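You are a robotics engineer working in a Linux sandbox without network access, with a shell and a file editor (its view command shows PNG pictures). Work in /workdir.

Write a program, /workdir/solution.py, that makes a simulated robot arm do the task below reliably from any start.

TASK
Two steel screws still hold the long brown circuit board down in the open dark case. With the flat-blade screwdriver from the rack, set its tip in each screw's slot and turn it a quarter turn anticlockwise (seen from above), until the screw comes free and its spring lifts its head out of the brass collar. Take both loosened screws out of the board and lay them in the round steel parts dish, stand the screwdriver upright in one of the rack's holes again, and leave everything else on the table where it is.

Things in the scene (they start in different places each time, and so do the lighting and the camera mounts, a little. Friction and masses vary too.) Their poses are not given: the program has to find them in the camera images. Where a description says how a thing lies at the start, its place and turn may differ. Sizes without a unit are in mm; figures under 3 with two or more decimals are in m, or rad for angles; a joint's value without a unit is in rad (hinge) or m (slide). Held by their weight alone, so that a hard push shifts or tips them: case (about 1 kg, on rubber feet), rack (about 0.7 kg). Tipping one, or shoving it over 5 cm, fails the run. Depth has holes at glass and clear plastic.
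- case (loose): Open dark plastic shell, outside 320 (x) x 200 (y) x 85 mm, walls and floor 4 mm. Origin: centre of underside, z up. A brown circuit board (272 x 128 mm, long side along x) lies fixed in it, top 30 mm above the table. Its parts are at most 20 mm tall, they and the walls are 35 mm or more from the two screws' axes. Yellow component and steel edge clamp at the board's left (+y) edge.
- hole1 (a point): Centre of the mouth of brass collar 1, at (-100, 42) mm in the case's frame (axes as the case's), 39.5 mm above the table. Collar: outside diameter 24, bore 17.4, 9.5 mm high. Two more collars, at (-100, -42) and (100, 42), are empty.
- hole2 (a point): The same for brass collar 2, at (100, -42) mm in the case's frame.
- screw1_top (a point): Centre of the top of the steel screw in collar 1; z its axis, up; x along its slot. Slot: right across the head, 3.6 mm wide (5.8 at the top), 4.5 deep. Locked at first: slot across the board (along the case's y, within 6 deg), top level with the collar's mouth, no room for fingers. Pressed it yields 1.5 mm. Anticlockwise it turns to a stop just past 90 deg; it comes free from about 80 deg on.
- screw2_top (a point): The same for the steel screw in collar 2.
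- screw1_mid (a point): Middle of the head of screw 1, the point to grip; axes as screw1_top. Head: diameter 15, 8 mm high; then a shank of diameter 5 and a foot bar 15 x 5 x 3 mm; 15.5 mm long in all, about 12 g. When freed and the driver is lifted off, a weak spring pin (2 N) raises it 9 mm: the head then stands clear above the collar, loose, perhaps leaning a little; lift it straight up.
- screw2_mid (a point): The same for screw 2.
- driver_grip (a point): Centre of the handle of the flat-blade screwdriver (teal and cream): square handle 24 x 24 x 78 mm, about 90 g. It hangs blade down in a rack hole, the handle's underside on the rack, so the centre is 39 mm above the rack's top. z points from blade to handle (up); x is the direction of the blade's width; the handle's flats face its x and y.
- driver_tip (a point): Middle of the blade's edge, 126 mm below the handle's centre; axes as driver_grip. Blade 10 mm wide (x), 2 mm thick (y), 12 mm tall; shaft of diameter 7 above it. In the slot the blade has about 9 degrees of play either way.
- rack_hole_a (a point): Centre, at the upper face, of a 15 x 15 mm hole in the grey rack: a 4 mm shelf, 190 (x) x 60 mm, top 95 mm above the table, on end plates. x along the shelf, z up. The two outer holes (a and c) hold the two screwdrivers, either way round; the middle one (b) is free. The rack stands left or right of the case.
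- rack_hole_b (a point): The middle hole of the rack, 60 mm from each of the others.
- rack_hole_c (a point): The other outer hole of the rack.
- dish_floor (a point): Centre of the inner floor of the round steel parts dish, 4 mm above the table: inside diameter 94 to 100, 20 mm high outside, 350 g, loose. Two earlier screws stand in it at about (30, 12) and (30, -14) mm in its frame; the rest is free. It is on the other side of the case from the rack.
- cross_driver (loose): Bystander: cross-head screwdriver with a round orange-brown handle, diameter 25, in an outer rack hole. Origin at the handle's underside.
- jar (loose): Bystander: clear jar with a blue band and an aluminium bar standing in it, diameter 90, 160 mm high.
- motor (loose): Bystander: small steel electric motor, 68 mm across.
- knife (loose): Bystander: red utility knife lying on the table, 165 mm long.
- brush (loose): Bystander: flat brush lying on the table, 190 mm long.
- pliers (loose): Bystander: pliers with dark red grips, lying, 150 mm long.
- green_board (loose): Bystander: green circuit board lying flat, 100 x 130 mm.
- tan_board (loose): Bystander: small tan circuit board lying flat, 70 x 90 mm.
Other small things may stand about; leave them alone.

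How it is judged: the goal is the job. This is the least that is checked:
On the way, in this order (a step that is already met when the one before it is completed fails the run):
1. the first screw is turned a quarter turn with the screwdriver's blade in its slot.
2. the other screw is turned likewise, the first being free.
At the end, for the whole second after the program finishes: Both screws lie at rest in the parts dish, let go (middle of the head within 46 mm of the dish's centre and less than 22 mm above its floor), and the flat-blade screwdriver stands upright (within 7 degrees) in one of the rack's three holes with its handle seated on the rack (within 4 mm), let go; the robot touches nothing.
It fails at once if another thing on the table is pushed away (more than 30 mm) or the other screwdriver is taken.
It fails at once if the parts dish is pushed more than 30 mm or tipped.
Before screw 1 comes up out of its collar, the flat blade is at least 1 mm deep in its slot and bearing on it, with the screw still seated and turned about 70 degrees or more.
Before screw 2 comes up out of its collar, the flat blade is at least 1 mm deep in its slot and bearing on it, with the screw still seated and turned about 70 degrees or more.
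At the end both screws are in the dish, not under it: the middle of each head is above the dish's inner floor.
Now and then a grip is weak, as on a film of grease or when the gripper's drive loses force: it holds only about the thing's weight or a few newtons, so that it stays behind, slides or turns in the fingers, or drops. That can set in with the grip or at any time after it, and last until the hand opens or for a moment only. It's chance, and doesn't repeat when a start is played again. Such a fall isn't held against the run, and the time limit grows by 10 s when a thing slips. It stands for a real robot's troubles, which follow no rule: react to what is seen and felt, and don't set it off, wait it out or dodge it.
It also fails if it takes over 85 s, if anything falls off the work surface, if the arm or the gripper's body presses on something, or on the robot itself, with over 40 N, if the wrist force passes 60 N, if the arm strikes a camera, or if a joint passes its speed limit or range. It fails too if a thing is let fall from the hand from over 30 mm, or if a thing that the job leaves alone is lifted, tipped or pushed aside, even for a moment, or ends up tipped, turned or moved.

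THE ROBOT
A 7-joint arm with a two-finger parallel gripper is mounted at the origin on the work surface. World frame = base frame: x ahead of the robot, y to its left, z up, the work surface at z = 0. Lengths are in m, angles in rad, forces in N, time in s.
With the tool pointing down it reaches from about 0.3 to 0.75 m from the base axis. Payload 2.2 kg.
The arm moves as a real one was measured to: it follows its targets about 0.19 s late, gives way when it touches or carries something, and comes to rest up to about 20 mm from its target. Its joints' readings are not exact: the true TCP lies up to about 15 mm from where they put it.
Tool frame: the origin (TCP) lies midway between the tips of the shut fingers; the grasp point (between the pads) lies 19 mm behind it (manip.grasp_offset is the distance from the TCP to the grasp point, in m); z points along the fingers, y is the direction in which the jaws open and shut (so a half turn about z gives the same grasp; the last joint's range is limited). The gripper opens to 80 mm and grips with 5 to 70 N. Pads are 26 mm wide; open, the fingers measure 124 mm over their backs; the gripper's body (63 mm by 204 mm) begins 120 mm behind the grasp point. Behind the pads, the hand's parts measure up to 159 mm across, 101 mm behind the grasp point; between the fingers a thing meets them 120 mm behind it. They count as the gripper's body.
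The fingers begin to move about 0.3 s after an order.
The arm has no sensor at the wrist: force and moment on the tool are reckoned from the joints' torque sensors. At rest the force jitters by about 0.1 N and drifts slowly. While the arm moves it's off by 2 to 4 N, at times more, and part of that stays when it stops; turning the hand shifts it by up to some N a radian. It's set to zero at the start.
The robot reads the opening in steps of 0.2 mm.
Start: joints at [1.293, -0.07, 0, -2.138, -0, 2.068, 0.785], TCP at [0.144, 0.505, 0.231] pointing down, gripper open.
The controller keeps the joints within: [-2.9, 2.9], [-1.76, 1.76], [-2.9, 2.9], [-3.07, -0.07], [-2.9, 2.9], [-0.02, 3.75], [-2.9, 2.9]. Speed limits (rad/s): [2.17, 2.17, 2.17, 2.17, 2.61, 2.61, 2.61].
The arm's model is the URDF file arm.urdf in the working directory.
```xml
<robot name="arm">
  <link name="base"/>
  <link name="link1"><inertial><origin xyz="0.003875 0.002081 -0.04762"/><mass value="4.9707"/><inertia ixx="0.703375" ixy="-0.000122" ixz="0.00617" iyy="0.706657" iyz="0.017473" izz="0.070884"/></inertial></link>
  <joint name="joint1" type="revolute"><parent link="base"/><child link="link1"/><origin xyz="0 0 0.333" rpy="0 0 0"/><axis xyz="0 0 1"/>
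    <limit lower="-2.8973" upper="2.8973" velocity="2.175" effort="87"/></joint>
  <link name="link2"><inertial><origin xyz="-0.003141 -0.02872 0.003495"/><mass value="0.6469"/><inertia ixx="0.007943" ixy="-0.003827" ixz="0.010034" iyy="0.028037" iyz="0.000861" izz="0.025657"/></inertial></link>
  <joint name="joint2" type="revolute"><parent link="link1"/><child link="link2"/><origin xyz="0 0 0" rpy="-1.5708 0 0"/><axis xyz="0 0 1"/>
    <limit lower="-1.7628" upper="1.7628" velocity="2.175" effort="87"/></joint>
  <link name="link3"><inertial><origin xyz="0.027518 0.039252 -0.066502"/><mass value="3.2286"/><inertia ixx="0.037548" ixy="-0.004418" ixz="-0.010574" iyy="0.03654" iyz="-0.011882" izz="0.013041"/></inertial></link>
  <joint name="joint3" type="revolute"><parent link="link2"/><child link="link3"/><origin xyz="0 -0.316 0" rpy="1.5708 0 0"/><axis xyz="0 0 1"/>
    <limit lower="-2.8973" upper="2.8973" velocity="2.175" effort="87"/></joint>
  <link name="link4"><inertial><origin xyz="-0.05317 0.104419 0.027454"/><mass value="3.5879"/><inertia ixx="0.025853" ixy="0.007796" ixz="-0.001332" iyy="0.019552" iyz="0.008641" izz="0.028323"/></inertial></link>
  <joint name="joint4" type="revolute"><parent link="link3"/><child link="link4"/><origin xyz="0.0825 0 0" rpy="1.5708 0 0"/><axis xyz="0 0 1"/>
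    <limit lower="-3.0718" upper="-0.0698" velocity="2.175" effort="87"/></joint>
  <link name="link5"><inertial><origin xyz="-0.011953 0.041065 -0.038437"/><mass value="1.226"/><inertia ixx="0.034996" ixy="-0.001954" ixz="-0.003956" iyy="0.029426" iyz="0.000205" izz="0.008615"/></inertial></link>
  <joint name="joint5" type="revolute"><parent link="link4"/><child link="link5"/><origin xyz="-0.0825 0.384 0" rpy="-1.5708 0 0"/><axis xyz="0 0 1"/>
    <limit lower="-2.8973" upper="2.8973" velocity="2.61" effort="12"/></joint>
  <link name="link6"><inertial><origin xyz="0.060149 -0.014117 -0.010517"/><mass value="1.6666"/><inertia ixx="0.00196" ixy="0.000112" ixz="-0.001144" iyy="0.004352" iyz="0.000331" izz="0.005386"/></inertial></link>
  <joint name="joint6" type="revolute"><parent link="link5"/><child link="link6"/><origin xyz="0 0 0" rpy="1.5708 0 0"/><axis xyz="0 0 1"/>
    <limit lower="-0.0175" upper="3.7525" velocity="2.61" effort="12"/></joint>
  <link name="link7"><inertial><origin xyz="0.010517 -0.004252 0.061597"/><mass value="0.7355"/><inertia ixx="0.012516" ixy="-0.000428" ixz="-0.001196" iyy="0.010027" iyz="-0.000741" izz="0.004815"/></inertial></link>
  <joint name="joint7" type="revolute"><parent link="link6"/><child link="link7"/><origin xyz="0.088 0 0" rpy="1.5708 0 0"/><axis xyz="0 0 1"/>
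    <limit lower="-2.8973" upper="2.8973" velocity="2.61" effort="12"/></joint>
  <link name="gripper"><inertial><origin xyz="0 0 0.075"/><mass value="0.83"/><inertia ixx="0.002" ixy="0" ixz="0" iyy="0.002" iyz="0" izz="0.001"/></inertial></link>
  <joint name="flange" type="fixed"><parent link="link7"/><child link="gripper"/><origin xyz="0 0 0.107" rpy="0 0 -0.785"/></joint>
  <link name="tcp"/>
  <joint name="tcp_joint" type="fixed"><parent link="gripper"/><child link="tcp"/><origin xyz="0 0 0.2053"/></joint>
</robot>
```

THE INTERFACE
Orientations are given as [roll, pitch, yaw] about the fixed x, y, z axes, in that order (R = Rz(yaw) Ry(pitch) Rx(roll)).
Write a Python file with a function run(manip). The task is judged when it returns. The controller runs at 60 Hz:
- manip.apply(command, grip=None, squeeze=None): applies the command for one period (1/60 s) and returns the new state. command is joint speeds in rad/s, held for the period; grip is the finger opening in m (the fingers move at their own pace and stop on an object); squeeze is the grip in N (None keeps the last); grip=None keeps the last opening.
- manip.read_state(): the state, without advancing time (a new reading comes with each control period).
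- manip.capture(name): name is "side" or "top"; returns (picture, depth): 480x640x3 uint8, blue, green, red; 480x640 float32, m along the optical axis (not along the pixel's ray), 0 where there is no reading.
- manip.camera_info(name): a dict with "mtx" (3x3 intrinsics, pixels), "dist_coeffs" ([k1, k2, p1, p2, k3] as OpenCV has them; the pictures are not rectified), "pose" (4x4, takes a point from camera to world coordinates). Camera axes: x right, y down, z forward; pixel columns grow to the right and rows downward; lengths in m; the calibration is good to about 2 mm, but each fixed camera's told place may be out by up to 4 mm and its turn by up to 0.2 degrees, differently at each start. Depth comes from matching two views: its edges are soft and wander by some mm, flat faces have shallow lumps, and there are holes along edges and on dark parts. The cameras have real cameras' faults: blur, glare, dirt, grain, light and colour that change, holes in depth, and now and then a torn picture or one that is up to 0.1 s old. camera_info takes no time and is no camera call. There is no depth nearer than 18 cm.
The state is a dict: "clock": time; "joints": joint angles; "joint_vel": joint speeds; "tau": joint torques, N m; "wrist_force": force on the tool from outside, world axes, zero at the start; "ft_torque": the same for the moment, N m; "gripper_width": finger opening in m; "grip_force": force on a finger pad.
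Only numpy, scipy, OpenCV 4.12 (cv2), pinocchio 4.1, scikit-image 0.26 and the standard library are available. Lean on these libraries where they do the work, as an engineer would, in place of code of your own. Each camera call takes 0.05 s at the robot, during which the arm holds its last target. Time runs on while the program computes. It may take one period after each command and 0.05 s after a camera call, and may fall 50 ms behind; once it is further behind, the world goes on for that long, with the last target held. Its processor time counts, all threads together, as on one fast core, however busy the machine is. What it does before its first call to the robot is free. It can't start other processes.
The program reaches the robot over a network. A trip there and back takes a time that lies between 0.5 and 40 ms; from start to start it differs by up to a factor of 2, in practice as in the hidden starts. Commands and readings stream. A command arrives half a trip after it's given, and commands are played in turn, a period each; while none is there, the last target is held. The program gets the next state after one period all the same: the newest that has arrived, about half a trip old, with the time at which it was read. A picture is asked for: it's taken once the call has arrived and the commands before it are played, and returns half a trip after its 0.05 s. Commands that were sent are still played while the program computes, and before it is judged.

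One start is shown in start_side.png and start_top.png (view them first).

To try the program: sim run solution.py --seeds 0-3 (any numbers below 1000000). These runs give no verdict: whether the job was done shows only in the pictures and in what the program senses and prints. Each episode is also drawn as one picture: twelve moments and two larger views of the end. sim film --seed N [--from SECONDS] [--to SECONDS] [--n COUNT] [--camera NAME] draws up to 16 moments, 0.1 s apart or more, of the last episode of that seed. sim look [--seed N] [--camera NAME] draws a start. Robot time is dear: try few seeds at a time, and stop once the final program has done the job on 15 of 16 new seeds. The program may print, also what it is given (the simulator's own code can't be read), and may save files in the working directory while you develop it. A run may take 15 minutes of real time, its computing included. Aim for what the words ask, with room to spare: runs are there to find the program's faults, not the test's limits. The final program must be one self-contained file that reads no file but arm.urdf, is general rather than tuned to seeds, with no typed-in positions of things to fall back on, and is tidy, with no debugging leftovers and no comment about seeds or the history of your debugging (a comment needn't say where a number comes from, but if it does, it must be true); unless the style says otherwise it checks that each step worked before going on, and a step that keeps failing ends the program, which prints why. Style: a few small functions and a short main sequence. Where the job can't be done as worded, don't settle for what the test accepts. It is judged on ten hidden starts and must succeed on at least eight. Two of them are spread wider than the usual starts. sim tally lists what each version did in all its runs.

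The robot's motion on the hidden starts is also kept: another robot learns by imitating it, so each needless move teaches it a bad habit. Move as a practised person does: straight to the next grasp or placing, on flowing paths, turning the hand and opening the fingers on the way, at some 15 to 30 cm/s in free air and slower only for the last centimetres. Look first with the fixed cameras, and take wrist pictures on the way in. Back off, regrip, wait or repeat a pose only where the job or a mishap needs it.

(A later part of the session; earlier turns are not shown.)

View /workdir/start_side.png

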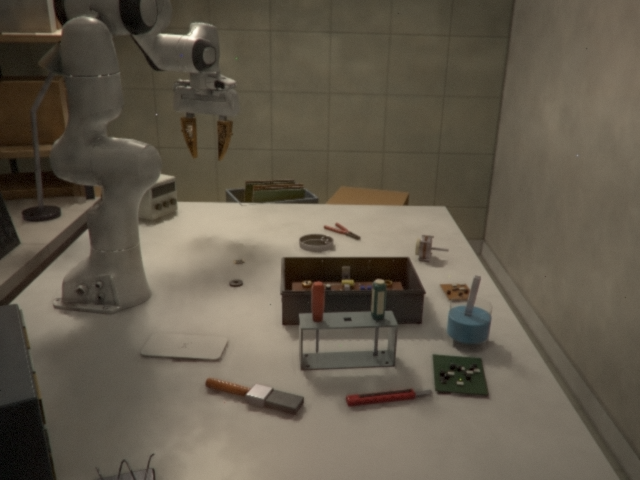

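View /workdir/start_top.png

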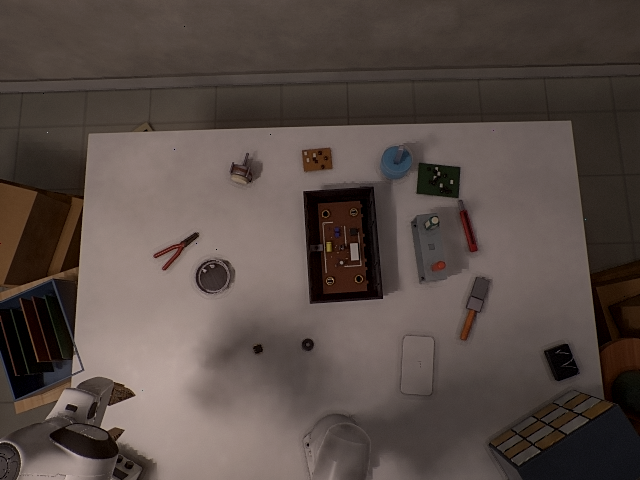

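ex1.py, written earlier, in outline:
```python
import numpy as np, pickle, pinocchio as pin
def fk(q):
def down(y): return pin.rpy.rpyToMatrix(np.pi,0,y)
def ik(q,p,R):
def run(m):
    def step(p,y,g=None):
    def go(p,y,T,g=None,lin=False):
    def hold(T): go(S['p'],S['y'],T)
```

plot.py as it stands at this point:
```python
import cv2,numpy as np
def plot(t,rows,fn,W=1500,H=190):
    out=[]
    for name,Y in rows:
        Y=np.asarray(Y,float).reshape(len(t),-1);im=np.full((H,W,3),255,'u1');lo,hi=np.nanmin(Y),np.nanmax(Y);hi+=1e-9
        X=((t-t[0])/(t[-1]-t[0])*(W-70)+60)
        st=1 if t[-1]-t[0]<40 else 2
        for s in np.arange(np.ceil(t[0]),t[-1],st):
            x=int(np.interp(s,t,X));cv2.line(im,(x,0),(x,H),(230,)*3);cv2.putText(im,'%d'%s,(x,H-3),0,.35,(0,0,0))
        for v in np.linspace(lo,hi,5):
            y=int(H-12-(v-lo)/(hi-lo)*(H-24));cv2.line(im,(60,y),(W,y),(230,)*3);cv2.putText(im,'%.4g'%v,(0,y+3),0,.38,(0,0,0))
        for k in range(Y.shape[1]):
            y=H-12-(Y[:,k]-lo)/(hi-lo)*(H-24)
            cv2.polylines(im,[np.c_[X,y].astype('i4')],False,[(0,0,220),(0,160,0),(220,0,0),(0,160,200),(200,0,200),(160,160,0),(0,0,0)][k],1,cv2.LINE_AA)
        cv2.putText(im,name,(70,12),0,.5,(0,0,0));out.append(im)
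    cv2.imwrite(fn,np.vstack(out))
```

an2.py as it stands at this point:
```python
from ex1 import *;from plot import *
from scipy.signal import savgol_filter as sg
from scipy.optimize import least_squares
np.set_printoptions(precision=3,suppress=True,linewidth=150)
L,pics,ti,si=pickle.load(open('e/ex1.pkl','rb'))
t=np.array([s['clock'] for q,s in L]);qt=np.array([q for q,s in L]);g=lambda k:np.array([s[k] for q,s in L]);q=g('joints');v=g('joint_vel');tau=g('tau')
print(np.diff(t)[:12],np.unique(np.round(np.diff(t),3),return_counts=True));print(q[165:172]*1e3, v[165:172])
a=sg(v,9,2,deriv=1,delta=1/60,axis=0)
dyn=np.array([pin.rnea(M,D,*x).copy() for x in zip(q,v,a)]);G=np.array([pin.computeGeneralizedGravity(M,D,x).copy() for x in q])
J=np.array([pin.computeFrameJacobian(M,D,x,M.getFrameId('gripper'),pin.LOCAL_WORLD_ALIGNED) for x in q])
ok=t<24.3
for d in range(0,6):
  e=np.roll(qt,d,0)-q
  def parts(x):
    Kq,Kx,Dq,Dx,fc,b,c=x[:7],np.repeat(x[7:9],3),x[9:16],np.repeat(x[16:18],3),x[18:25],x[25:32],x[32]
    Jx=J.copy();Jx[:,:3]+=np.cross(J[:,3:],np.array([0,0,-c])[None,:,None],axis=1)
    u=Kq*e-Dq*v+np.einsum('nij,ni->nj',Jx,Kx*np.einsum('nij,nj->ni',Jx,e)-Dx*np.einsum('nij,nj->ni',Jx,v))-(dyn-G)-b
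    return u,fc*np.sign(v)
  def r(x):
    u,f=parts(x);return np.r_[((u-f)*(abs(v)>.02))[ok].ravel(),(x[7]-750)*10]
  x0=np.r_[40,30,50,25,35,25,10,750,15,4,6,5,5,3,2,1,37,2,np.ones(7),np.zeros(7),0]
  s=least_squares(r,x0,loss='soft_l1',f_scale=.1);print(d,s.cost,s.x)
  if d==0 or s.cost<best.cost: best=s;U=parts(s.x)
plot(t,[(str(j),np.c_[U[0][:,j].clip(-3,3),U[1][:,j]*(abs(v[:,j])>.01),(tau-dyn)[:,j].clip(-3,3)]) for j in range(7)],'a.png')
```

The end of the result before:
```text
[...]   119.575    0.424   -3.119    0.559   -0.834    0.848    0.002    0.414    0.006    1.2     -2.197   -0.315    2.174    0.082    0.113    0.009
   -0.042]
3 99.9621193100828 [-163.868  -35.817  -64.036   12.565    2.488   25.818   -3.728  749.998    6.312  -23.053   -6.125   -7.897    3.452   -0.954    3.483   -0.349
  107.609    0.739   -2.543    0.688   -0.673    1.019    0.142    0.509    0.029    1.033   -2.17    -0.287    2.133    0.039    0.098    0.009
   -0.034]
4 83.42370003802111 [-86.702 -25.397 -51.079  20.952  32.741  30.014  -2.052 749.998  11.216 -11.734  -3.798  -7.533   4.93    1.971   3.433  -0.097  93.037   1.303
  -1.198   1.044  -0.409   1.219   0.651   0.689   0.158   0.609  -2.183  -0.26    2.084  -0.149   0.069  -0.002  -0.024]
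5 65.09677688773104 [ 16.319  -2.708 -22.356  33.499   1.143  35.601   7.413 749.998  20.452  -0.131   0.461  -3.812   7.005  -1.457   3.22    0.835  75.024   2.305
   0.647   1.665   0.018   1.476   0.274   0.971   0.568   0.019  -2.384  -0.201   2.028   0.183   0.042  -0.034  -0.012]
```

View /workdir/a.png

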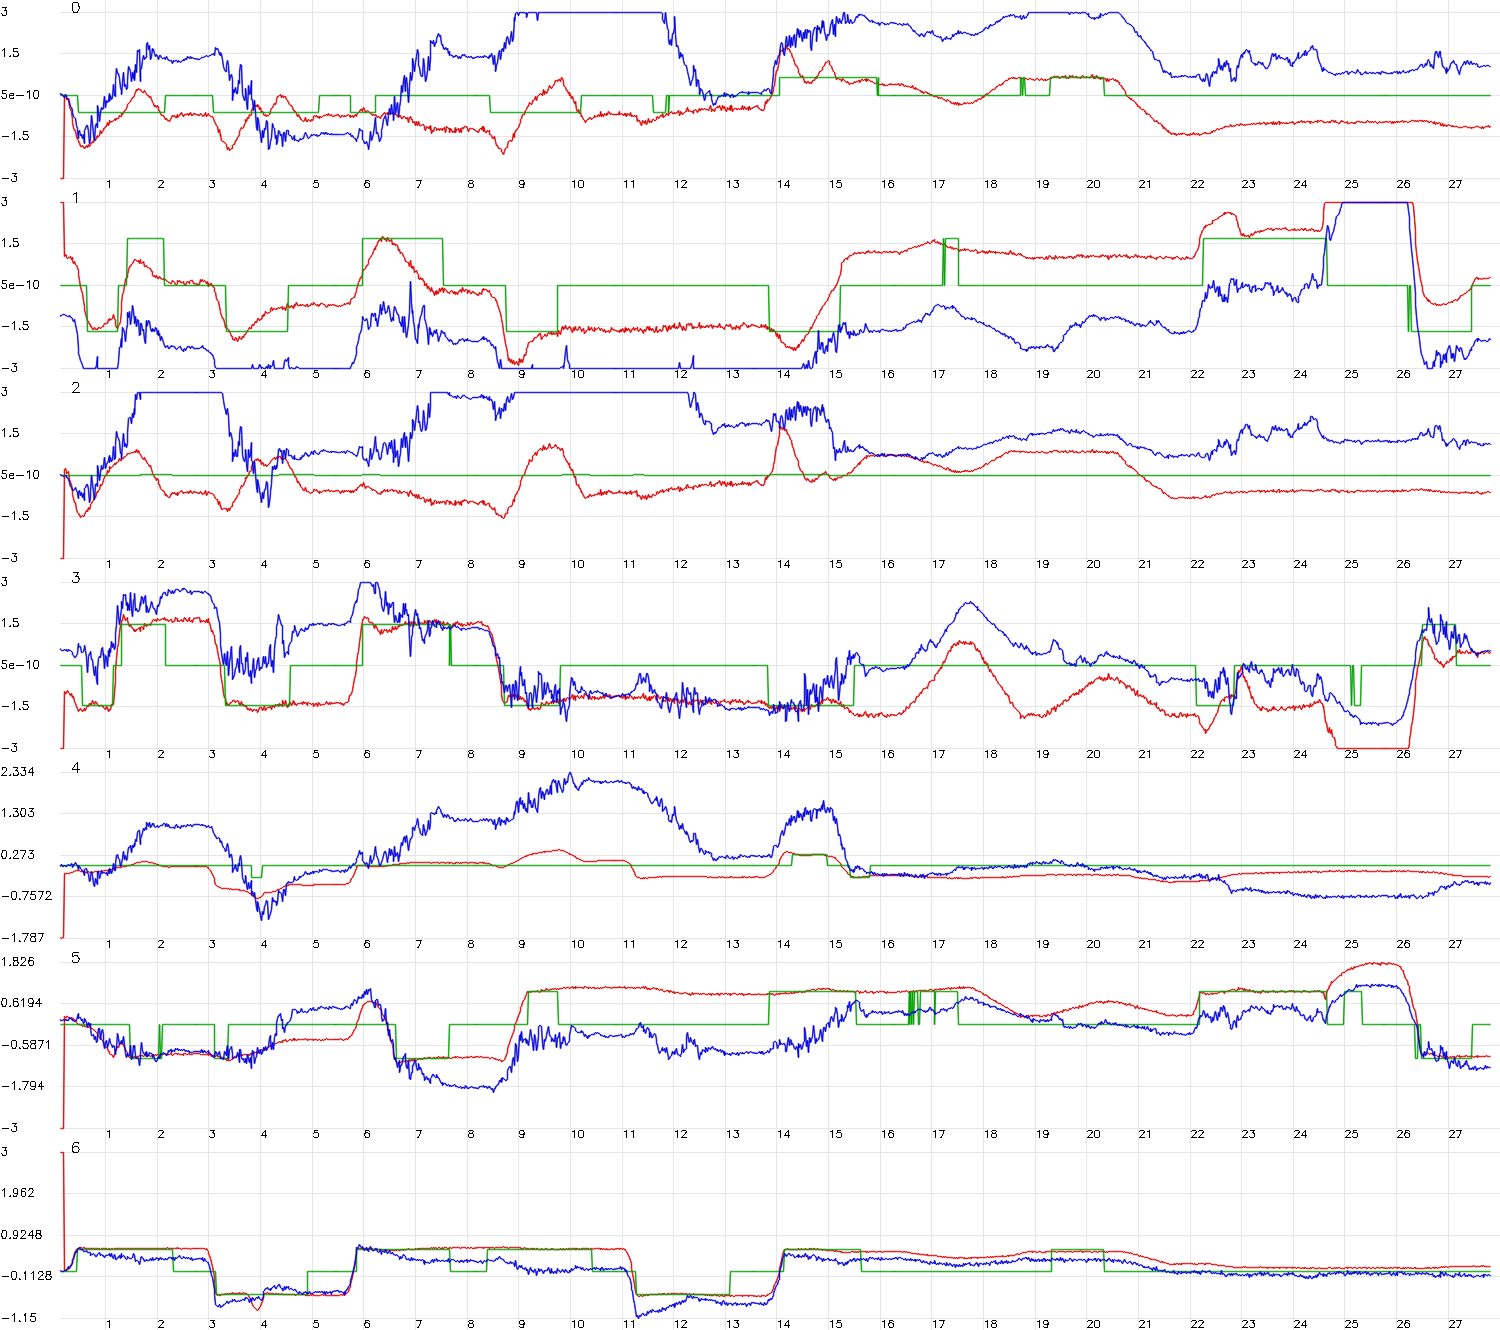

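```bash
cd /workdir; python - <<'E'
s=open('an2.py').read()
s=s.replace("for d in range(0,6):\n  e=np.roll(qt,d,0)-q","from scipy.signal import lfilter\nok&=t>.3\nfor d,al in [(5,0),(6,0),(7,0),(8,0),(9,0),(2,.8),(3,.75),(4,.7),(5,.6),(5,.5),(6,.4),(1,.83)]:\n  e=Q0+lfilter([0]*d+[1-al],[1,-al],qt-Q0,axis=0)-q").replace("print(d,s.cost","print(d,al,s.cost").replace("d==0 or","(d,al)==(5,0) or").replace(",(tau-dyn)[:,j].clip(-3,3)","")
open('an2.py','w').write(s)
E
python an2.py | tail -37
```

View /workdir/a.png

```text
 [  612.786   -44.709   -25.125 -2079.841     0.006  2047.679  1352.985]
 [  612.765   -44.716   -25.132 -2079.852     0.011  2047.656  1352.989]
 [  612.731   -44.713   -25.139 -2079.837     0.001  2047.631  1352.98 ]
 [  612.654   -44.713   -25.144 -2079.854    -0.008  2047.571  1352.97 ]
 [  612.567   -44.698   -25.135 -2079.849    -0.013  2047.507  1352.968]
 [  612.42    -44.696   -25.132 -2079.843     0.014  2047.425  1352.971]] [[ 0.002 -0.003 -0.002  0.     0.002  0.001  0.001]
 [-0.002  0.    -0.    -0.003 -0.001 -0.005  0.001]
 [-0.004 -0.001  0.002 -0.001 -0.001  0.002  0.001]
 [-0.003  0.002  0.001 -0.001  0.002 -0.002 -0.001]
 [-0.003 -0.001 -0.001 -0.    -0.003 -0.003 -0.001]
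 [-0.006  0.002 -0.001  0.005  0.003 -0.003  0.002]
 [-0.008 -0.    -0.003 -0.     0.    -0.003 -0.002]]
5 0 65.09677688773165 [ 16.319  -2.708 -22.356  33.499   1.143  35.601   7.413 749.998  20.452  -0.131   0.461  -3.812   7.005  -1.457   3.22    0.835  75.024   2.305
   0.647   1.665   0.018   1.476   0.274   0.971   0.568   0.019  -2.384  -0.201   2.028   0.183   0.042  -0.034  -0.012]
6 0 52.25923766411097 [ 64.431  12.75    7.259  47.028  -9.458  41.929   4.733 749.998  21.862   4.162   3.243  -0.389   8.96   -2.105   2.994   0.481  57.789   2.102
   1.536   1.866   0.43    1.771   0.139   1.153   0.525  -0.237  -2.622  -0.066   1.996   0.303  -0.018  -0.038  -0.008]
7 0 50.23002238139502 [ 30.621  41.709   9.371  43.795   0.392  47.986  -4.193 749.999  17.886   1.513   7.219  -0.818   7.816  -1.608   2.805  -0.185  45.859   1.329
   0.872   2.239   0.406   1.753   0.245   1.251   0.231  -0.075  -3.128  -0.025   1.937   0.189  -0.094  -0.012  -0.004]
8 0 53.37933914804043 [ -6.981  75.31   -1.674  34.781  11.759  54.987  -8.693 749.999  14.207  -0.518  10.529  -2.105   5.892  -1.7     2.527  -0.31   35.746   0.715
   0.099   2.651   0.144   1.655   0.377   1.382   0.054   0.124  -3.727  -0.045   1.873   0.05   -0.179   0.012   0.003]
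9 0 58.90150588571021 [-34.439  87.818 -17.37   22.957  13.586  55.404 -10.195 749.999  12.356  -1.338  10.434  -3.566   3.856  -2.227   1.706  -0.19   26.052   0.34
  -0.468   2.778  -0.163   1.44    0.368   1.366  -0.011   0.292  -3.861  -0.112   1.837  -0.007  -0.189   0.021   0.005]
2 0.8 73.06199049214686 [-62.676   2.241 -54.547  27.126  93.793  34.099   2.26  749.998  16.441  -7.078   1.131  -6.52    5.05    4.552   2.734   0.319  68.699   1.477
  -0.867   1.648  -0.43    1.377   1.606   0.876   0.366   0.472  -2.456  -0.308   2.02   -0.547   0.037  -0.018  -0.01 ]
3 0.75 64.17111935046152 [  0.004   6.867 -32.523  34.887  27.411  36.706   7.569 749.998  20.931  -1.888   2.069  -4.268   6.507   0.002   2.761   0.725  64.474   1.995
   0.314   1.74   -0.147   1.518   0.672   1.01    0.587   0.1    -2.539  -0.245   2.002  -0.013   0.029  -0.035  -0.007]
4 0.7 56.038627615050075 [ 47.651  14.35   -8.914  43.377   4.139  40.914   6.774 749.998  22.107   2.1     3.371  -1.682   7.922  -1.462   2.753   0.61   56.308   2.003
   1.207   1.846   0.177   1.687   0.344   1.133   0.587  -0.144  -2.655  -0.136   1.977   0.192  -0.009  -0.041  -0.005]
5 0.6 51.85840583965608 [ 59.205  21.83    6.071  46.432  -1.193  44.851   3.039 749.998  21.636   3.273   4.522  -0.47    8.5    -1.701   2.89    0.316  51.968   1.876
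   1.423   1.961   0.396   1.754   0.266   1.228   0.483  -0.219  -2.776  -0.066   1.965   0.241  -0.05   -0.036  -0.004]
5 0.5 53.85652775192494 [ 61.341  11.66    1.895  45.44   -6.784  41.124   5.968 749.998  22.065   3.717   3.046  -0.791   8.625  -1.988   2.944   0.582  58.615   2.127
   1.479   1.844   0.343   1.735   0.181   1.136   0.562  -0.216  -2.607  -0.09    1.994   0.281  -0.01   -0.04   -0.007]
6 0.4 50.30561041131915 [ 48.718  29.546  10.516  45.541  -2.286  46.444  -0.664 749.998  20.077   2.715   5.636  -0.457   8.33   -1.714   2.899   0.042  49.43    1.654
   1.222   2.076   0.458   1.75    0.231   1.244   0.36   -0.17   -2.91   -0.041   1.953   0.235  -0.071  -0.025  -0.004]
1 0.83 82.41909302690269 [-128.078  -10.438  -68.804   20.819   25.762   30.634   -2.297  749.998   11.565  -12.334   -0.807   -7.535    3.991   -0.385    2.645   -0.04
   72.9      0.961   -2.063    1.316   -0.585    1.243    0.55     0.711    0.161    0.874   -2.328   -0.338    2.047   -0.093    0.055   -0.002
   -0.018]
```

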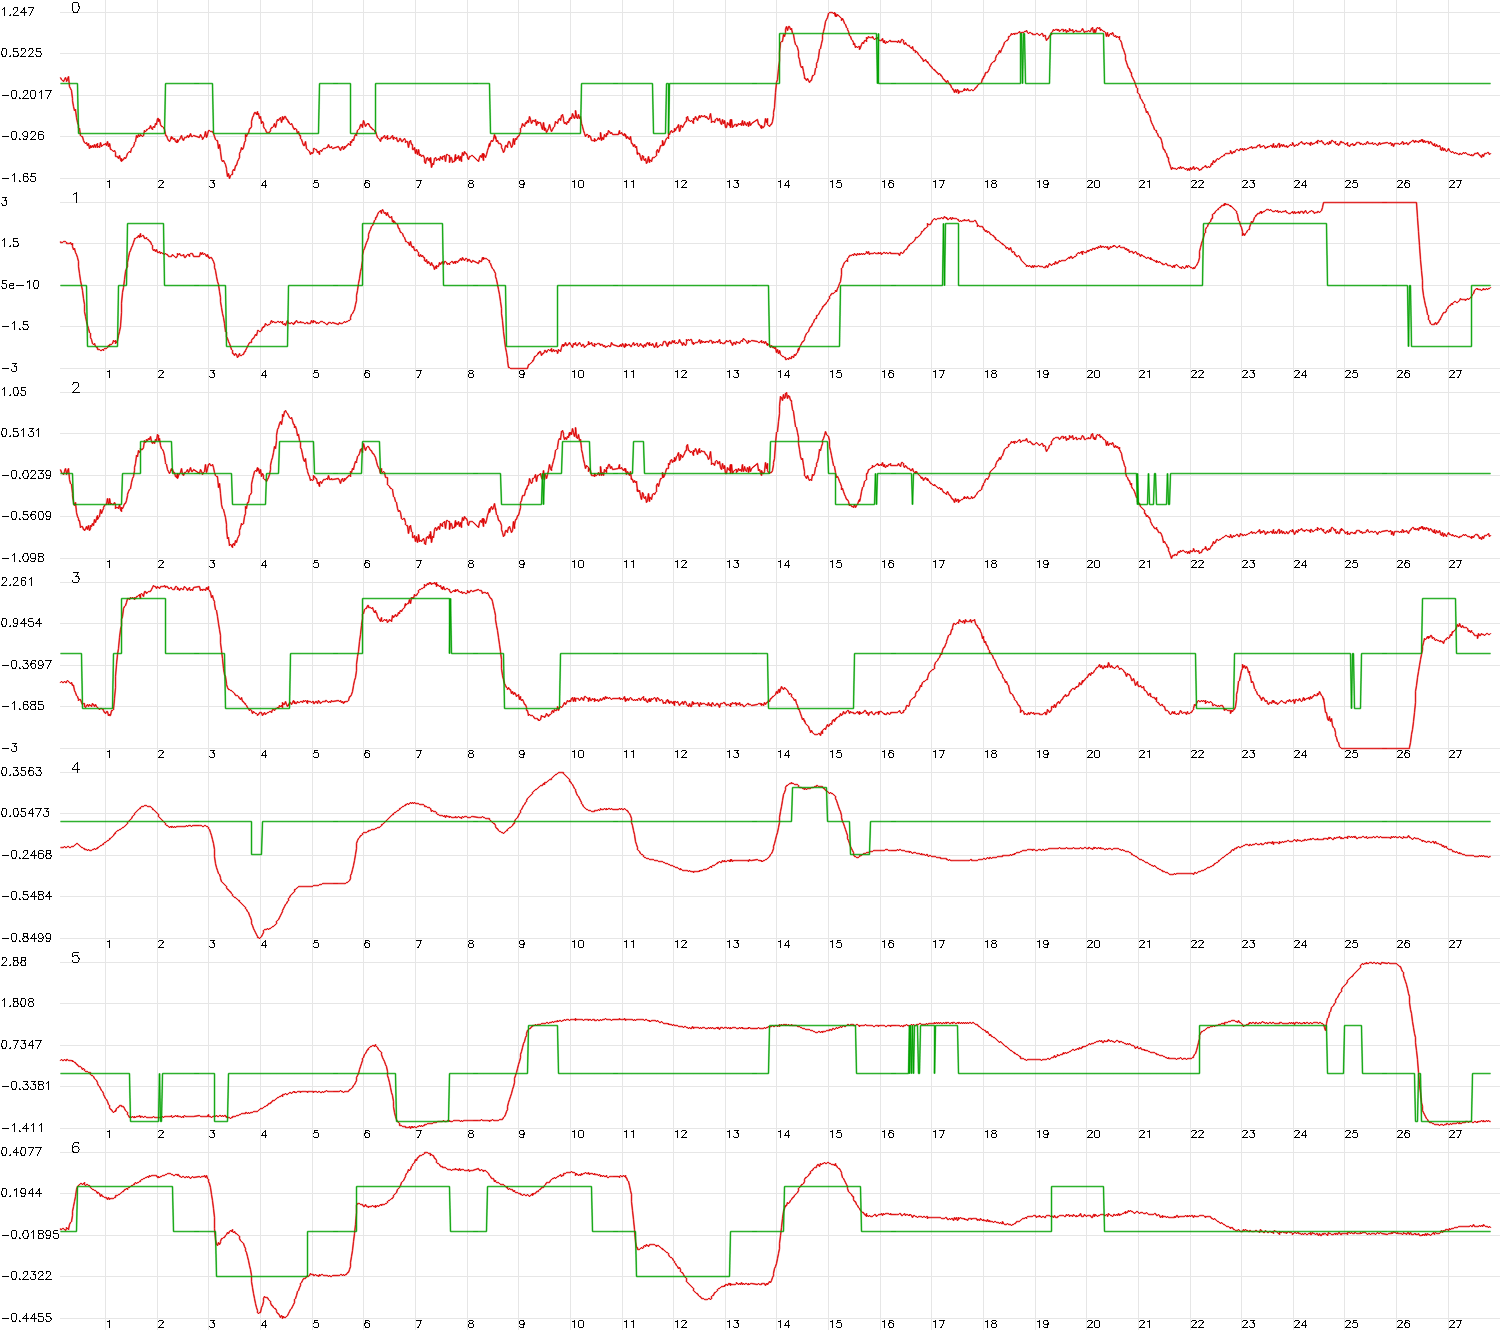

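```bash
cd /workdir; cat > ex2.py <<'E'
import numpy as np, pickle
def run(m):
    Q0=np.array([1.293,-0.07,0,-2.138,0,2.068,0.785]);q=Q0.copy();L=[]
    r=np.random.default_rng(0);w=r.uniform([[.8],[2.5],[6]],[[1.6],[4.5],[10]],(3,7));ph=r.uniform(0,6,(3,7))
    A=np.array([[.12,.1,.12,.12,.25,.2,.4],[.04,.04,.05,.05,.08,.08,.1],[.012,.012,.015,.015,.03,.03,.04]])
    C=np.array([.4,0.1,0,-1.75,0,1.9,.785])
    for i in range(60*14):
        t=i/60;u=min(t/2,1);u=u*u*(3-2*u)
        n=Q0+u*(C-Q0)+u*(A*np.sin(w*t+ph)).sum(0)
        s=m.apply((n-q)*60);q=n;L.append((q,s))
    pickle.dump(L,open('e/ex2.pkl','wb'))
E
sim run ex2.py --seeds 2
cat > an3.py <<'E'
from ex1 import *;from plot import *
from scipy.signal import savgol_filter as sg, lfilter
from scipy.optimize import least_squares
np.set_printoptions(precision=3,suppress=True,linewidth=170)
L=pickle.load(open('e/ex2.pkl','rb'))
t=np.array([s['clock'] for q,s in L]);qt=np.array([q for q,s in L]);g=lambda k:np.array([s[k] for q,s in L]);q=g('joints');print(t[:5])
v=sg(q,5,3,deriv=1,delta=1/60,axis=0);a=sg(q,7,3,deriv=2,delta=1/60,axis=0)
dyn=np.array([pin.rnea(M,D,*x).copy() for x in zip(q,v,a)]);G=np.array([pin.computeGeneralizedGravity(M,D,x).copy() for x in q])
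J=np.array([pin.computeFrameJacobian(M,D,x,M.getFrameId('gripper'),pin.LOCAL_WORLD_ALIGNED) for x in q])
best=None
for d,al in [(3,0),(4,0),(5,0),(6,0),(7,0),(8,0),(3,.6),(4,.5),(5,.3),(5,.5),(6,.3),(2,.75)]:
  e=Q0+lfilter([0]*d+[1-al],[1,-al],qt-Q0,axis=0)-q
  def parts(x):
    Kq,Kx,Dq,Dx,fc,b,arm=x[:7],np.repeat(x[7:9],3),x[9:16],np.repeat(x[16:18],3),x[18:25],x[25:32],x[32:39]
    u=Kq*e-Dq*v+np.einsum('nij,ni->nj',J,Kx*np.einsum('nij,nj->ni',J,e)-Dx*np.einsum('nij,nj->ni',J,v))-(dyn-G)-b-arm*a
    return u,fc*np.sign(v)
  def r(x):
    u,f=parts(x);return np.r_[((u-f)*(abs(v)>.03))[20:-5].ravel(),(x[[2,4,6]]-[50,35,10])*10]
  x0=np.r_[40,30,50,25,35,25,10,750,15,4,6,5,5,3,2,1,37,2,np.ones(7),np.zeros(14)]
  s=least_squares(r,x0,loss='soft_l1',f_scale=.1);print(d,al,s.cost)
  if best is None or s.cost<best.cost: best=s;U=parts(s.x)
print(*np.split(best.x,[7,9,16,18,25,32]),sep='\n')
plot(t,[(str(j),np.c_[U[0][:,j].clip(-3,3),U[1][:,j]*(abs(v[:,j])>.01)]) for j in range(7)],'a.png')
E
python an3.py
```

View /workdir/a.png

```text
seed 2: ran (15.3 s)
  peaks (forces smoothed over 0.04 s; joint_speed as a share of its limit): {'wrist_N': 3.79, 'joint_speed': 0.37}
seed 2 drawn, picture: /workdir/pics/film_18_2.png
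1 run
[0.017 0.033 0.05  0.067 0.083]
3 0 28.19973905876197
4 0 8.02860995647894
5 0 23.221489483392183
6 0 61.987590819276605
7 0 102.58661356670329
8 0 134.8193251547679
3 0.6 6.400675768415152
4 0.5 17.46356131697246
5 0.3 36.558844043461725
5 0.5 54.22841529449468
6 0.3 77.30177028354844
2 0.75 8.763496507489998
[40.118 29.253 49.999 26.135 35.    21.171 10.   ]
[401.567  15.334]
[5.202 6.783 5.905 5.55  2.87  1.81  1.069]
[34.752  1.941]
[0.931 1.193 0.783 0.969 0.852 0.646 0.54 ]
[-0.272 -2.116  0.247  1.158 -0.03   0.025 -0.032]
[0.102 0.104 0.095 0.085 0.024 0.015 0.045]
```

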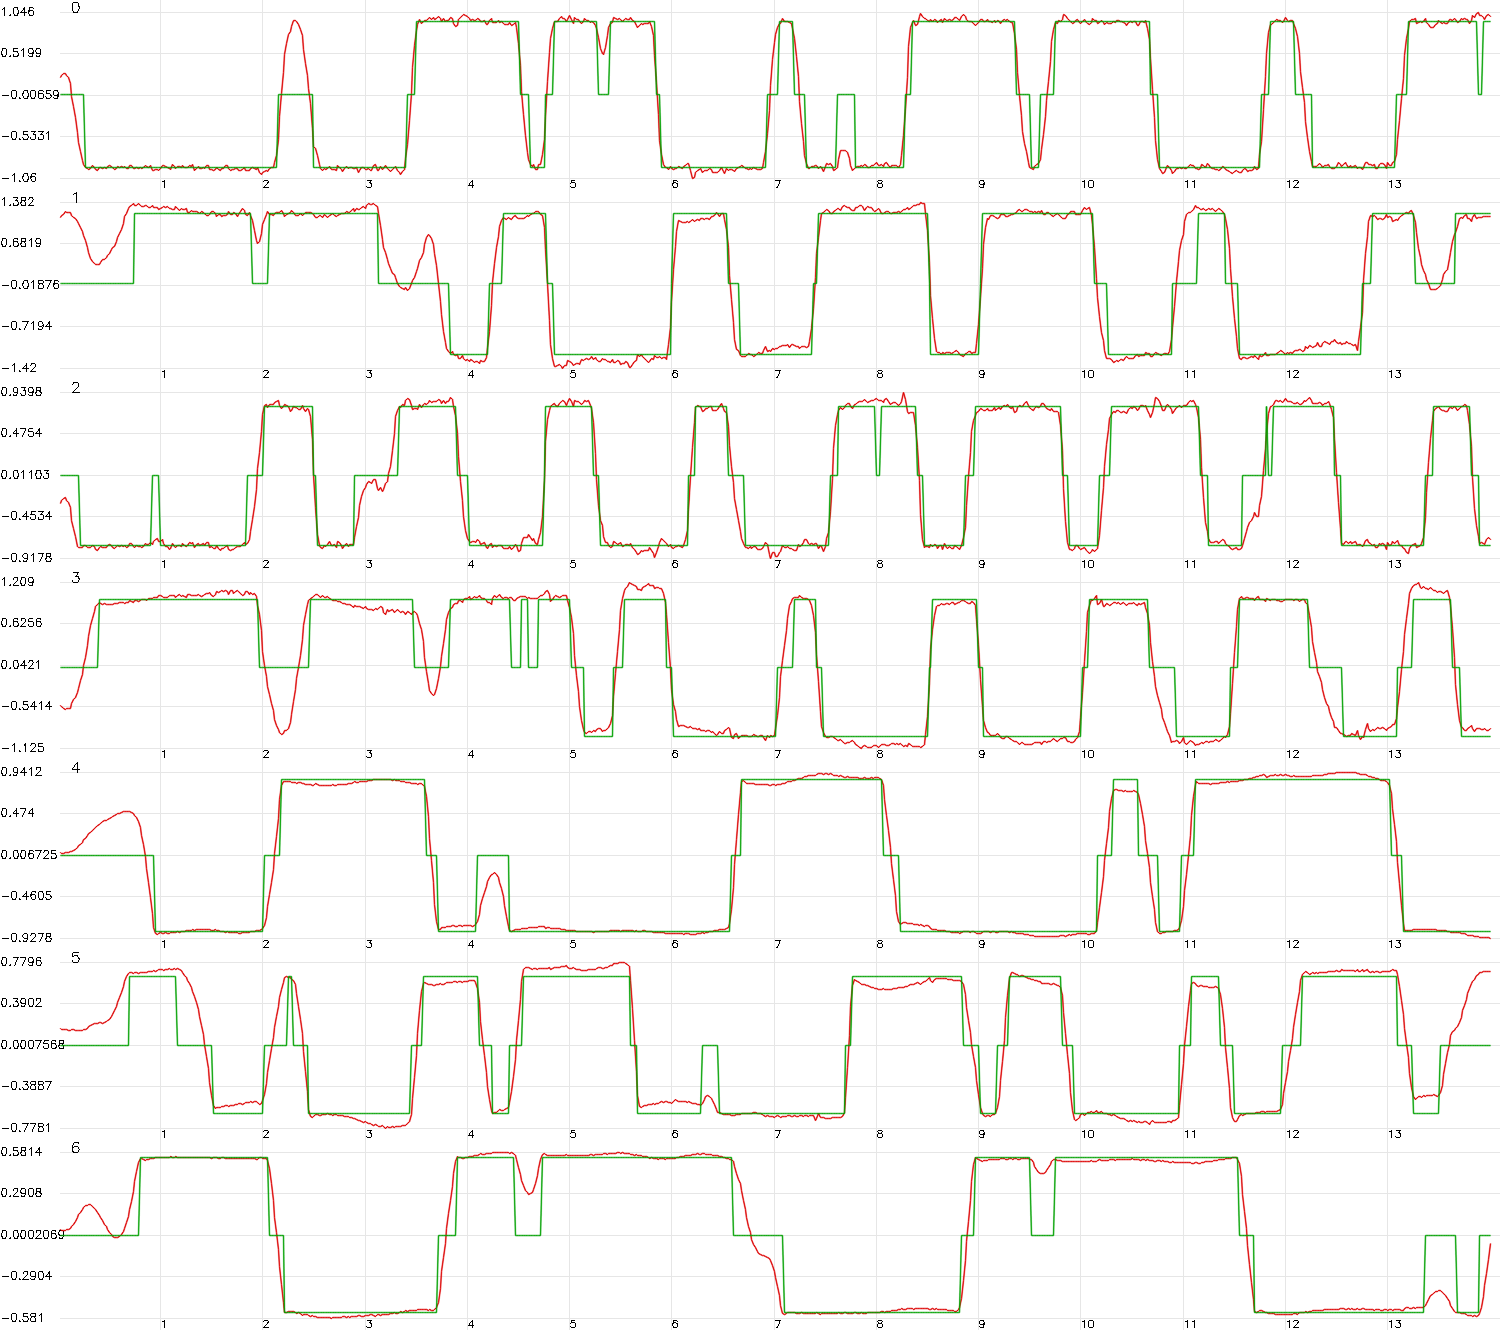

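```bash
cd /workdir; cat > an4.py <<'E'
from ex1 import *;from plot import *
from scipy.signal import savgol_filter as sg, lfilter
from scipy.optimize import least_squares
np.set_printoptions(precision=3,suppress=True,linewidth=170)
def fit(t,qt,q,ok,free=False):
  v=sg(q,5,3,deriv=1,delta=1/60,axis=0);a=sg(q,7,3,deriv=2,delta=1/60,axis=0)
  dyn=np.array([pin.rnea(M,D,*x).copy() for x in zip(q,v,a)]);G=np.array([pin.computeGeneralizedGravity(M,D,x).copy() for x in q])
  J=np.array([pin.computeFrameJacobian(M,D,x,M.getFrameId('gripper'),pin.LOCAL_WORLD_ALIGNED) for x in q]);n=np.arange(len(t))
  def parts(x):
    d,al,w,gs=x[:4];fc,vis,b=x[4:11],x[11:18],x[18:25]
    e=Q0+lfilter([1-al],[1,-al],np.array([np.interp(n-d,n,c) for c in (qt-Q0).T]).T,axis=0)-q
    Kq=np.array([40,30,50,25,35,25,10]);Dq=np.array([4,6,5,5,3,2,1])+vis
    u=Kq*e-Dq*v+np.einsum('nij,ni->nj',J,np.repeat([400,15],3)*np.einsum('nij,nj->ni',J,e)-np.repeat([37,2],3)*np.einsum('nij,nj->ni',J,v))-(dyn-G)-b-np.array([.1,.1,.1,.1,.04,.04,.04])*a-w*J[:,2]-gs*G
    return u,fc*np.sign(v)
  def r(x):
    u,f=parts(x);return np.r_[((u-f)*(abs(v)>.03))[ok].ravel(),x[11:]*.3]
  s=least_squares(r,np.r_[3.3,.5,3,0,np.ones(7),np.zeros(14)],loss='soft_l1',f_scale=.1)
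  print(s.cost,*np.split(s.x,[4,11,18]),sep='\n');return parts(s.x),v
if __name__=='__main__':
 for L in (pickle.load(open('e/ex2.pkl','rb')),pickle.load(open('e/ex1.pkl','rb'))[0]):
  t=np.array([s['clock'] for q,s in L]);qt=np.array([q for q,s in L]);q=np.array([s['joints'] for q,s in L]);print(t[:3])
  U,v=fit(t,qt,q,(t>.3)&(t<min(t[-8],24.3)))
 plot(t,[(str(j),np.c_[U[0][:,j].clip(-2,2),U[1][:,j]*(abs(v[:,j])>.003)]) for j in range(7)],'a.png')
E
python an4.py
```

View /workdir/a.png

```text
[0.017 0.033 0.05 ]
5.486344786305052
[ 4.72  -1.002  4.328 -0.017]
[0.937 1.221 0.763 0.961 0.835 0.71  0.532]
[1.108 0.375 1.013 0.475 0.063 0.352 0.1  ]
[-0.273 -0.125  0.255 -0.527 -0.028 -0.357 -0.032]
[0.117 0.133 0.15 ]
3.161199579601048
[ 4.622 -0.931  0.842  0.032]
[0.97  1.154 0.803 0.958 0.795 0.725 0.534]
[1.364 0.549 1.088 0.685 0.031 0.401 0.154]
[-0.254 -0.585  0.253 -0.003 -0.055 -0.163 -0.042]
```

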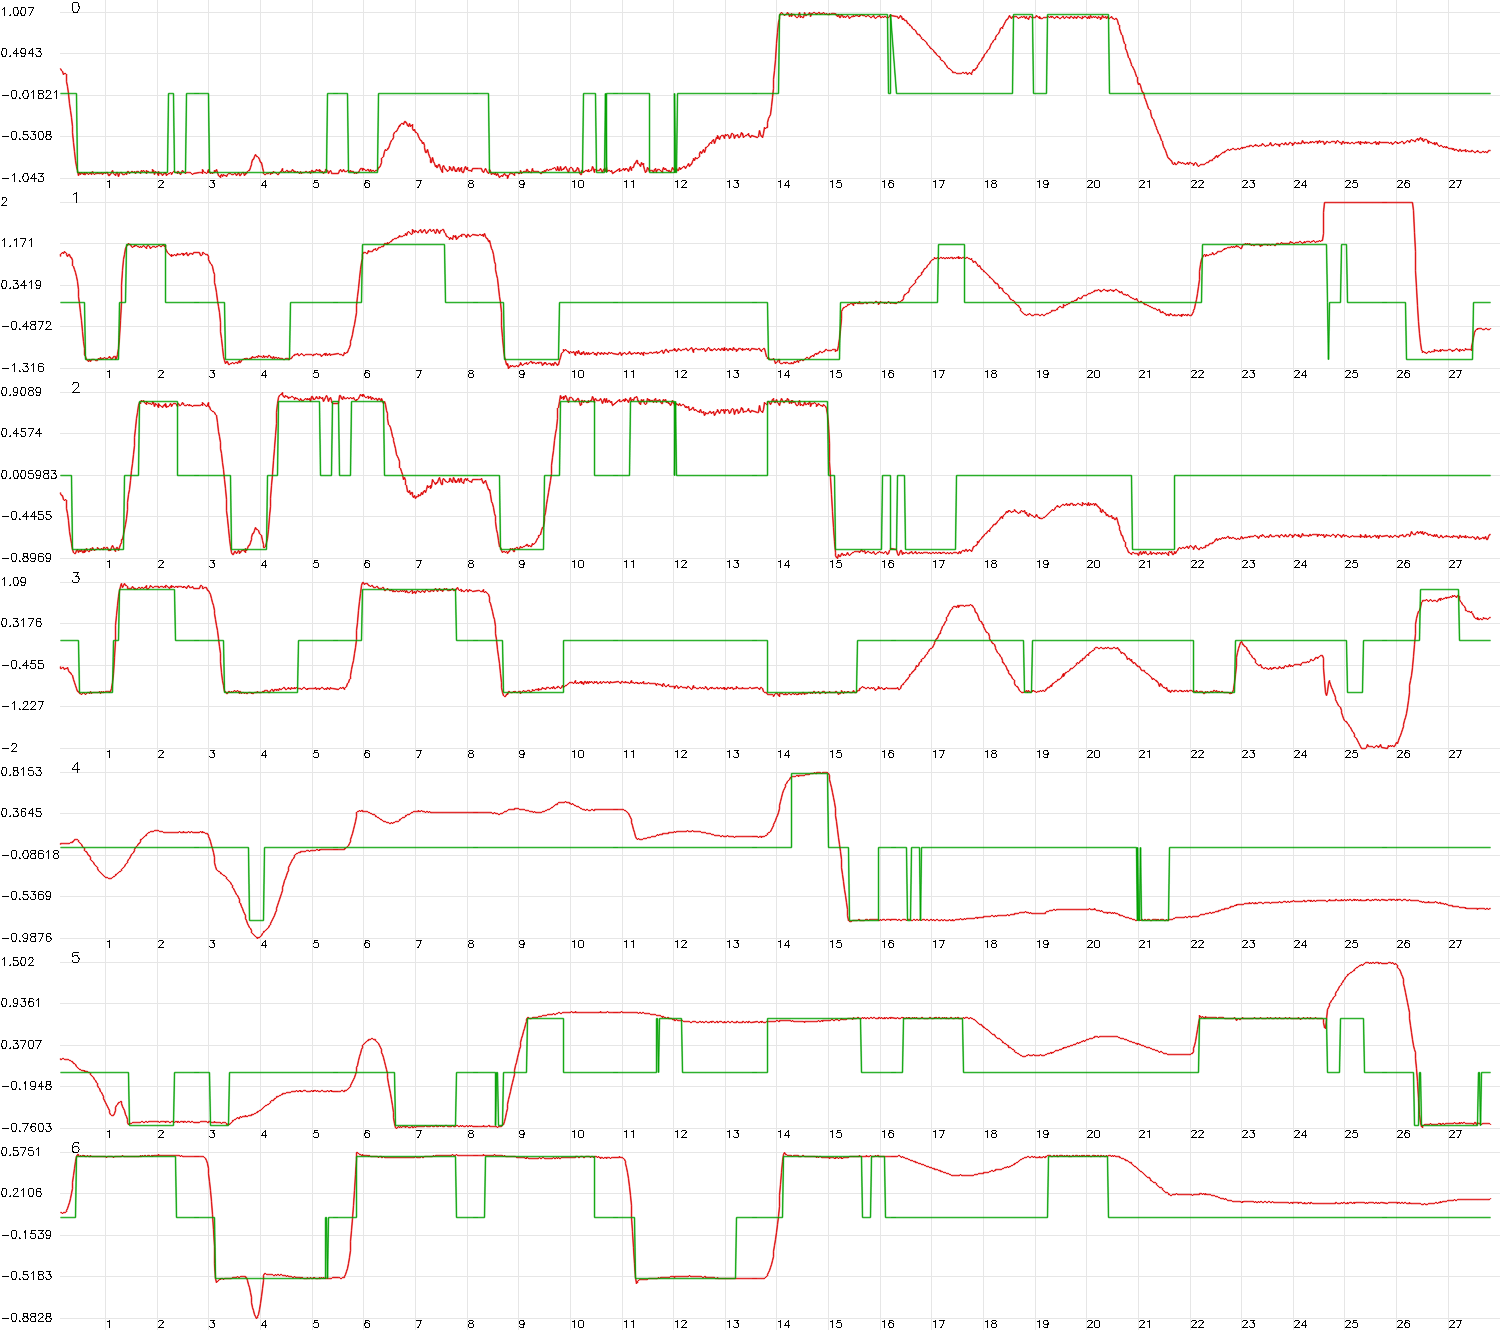

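```bash
cd /workdir; cat > an5.py <<'E'
from ex1 import *;import cv2
L,pics,ti,si=pickle.load(open('e/ex1.pkl','rb'))
def proj(P,c):
    T=np.linalg.inv(c['pose']);return cv2.projectPoints(np.asarray(P,float),cv2.Rodrigues(T[:3,:3])[0],T[:3,3],c['mtx'],c['dist_coeffs'])[0].reshape(-1,2)
O=[]
for s,tp,sd in pics[:8]:
    p,R=fk(s['joints']);w=s['gripper_width']/2
    c=proj([p+[0,0,.06]],si)[0].round();S=6
    im=cv2.getRectSubPix(sd[0],(65,101),tuple(c)).astype('f4');im=cv2.resize((im/np.percentile(im,98)*255).clip(0,255).astype('u1'),None,fx=S,fy=S,interpolation=cv2.INTER_CUBIC)
    for sg in(1,-1):
        for x in(.013,-.013):
            for y,z in((0,0),(0,-.1),(.022,-.1),(0,-.05)):
                u=(proj([p+R@[x,sg*(w+y),z]],si)[0]-c+[32.5,50.5])*S;cv2.circle(im,tuple(u.astype(int)),2,(255,0,0),-1)
    O.append(im)
cv2.imwrite('a.png',np.vstack([np.hstack(O[:4]),np.hstack(O[4:])]))
E
python an5.py
```

View /workdir/a.png

View /workdir/pics/film_17_0.png

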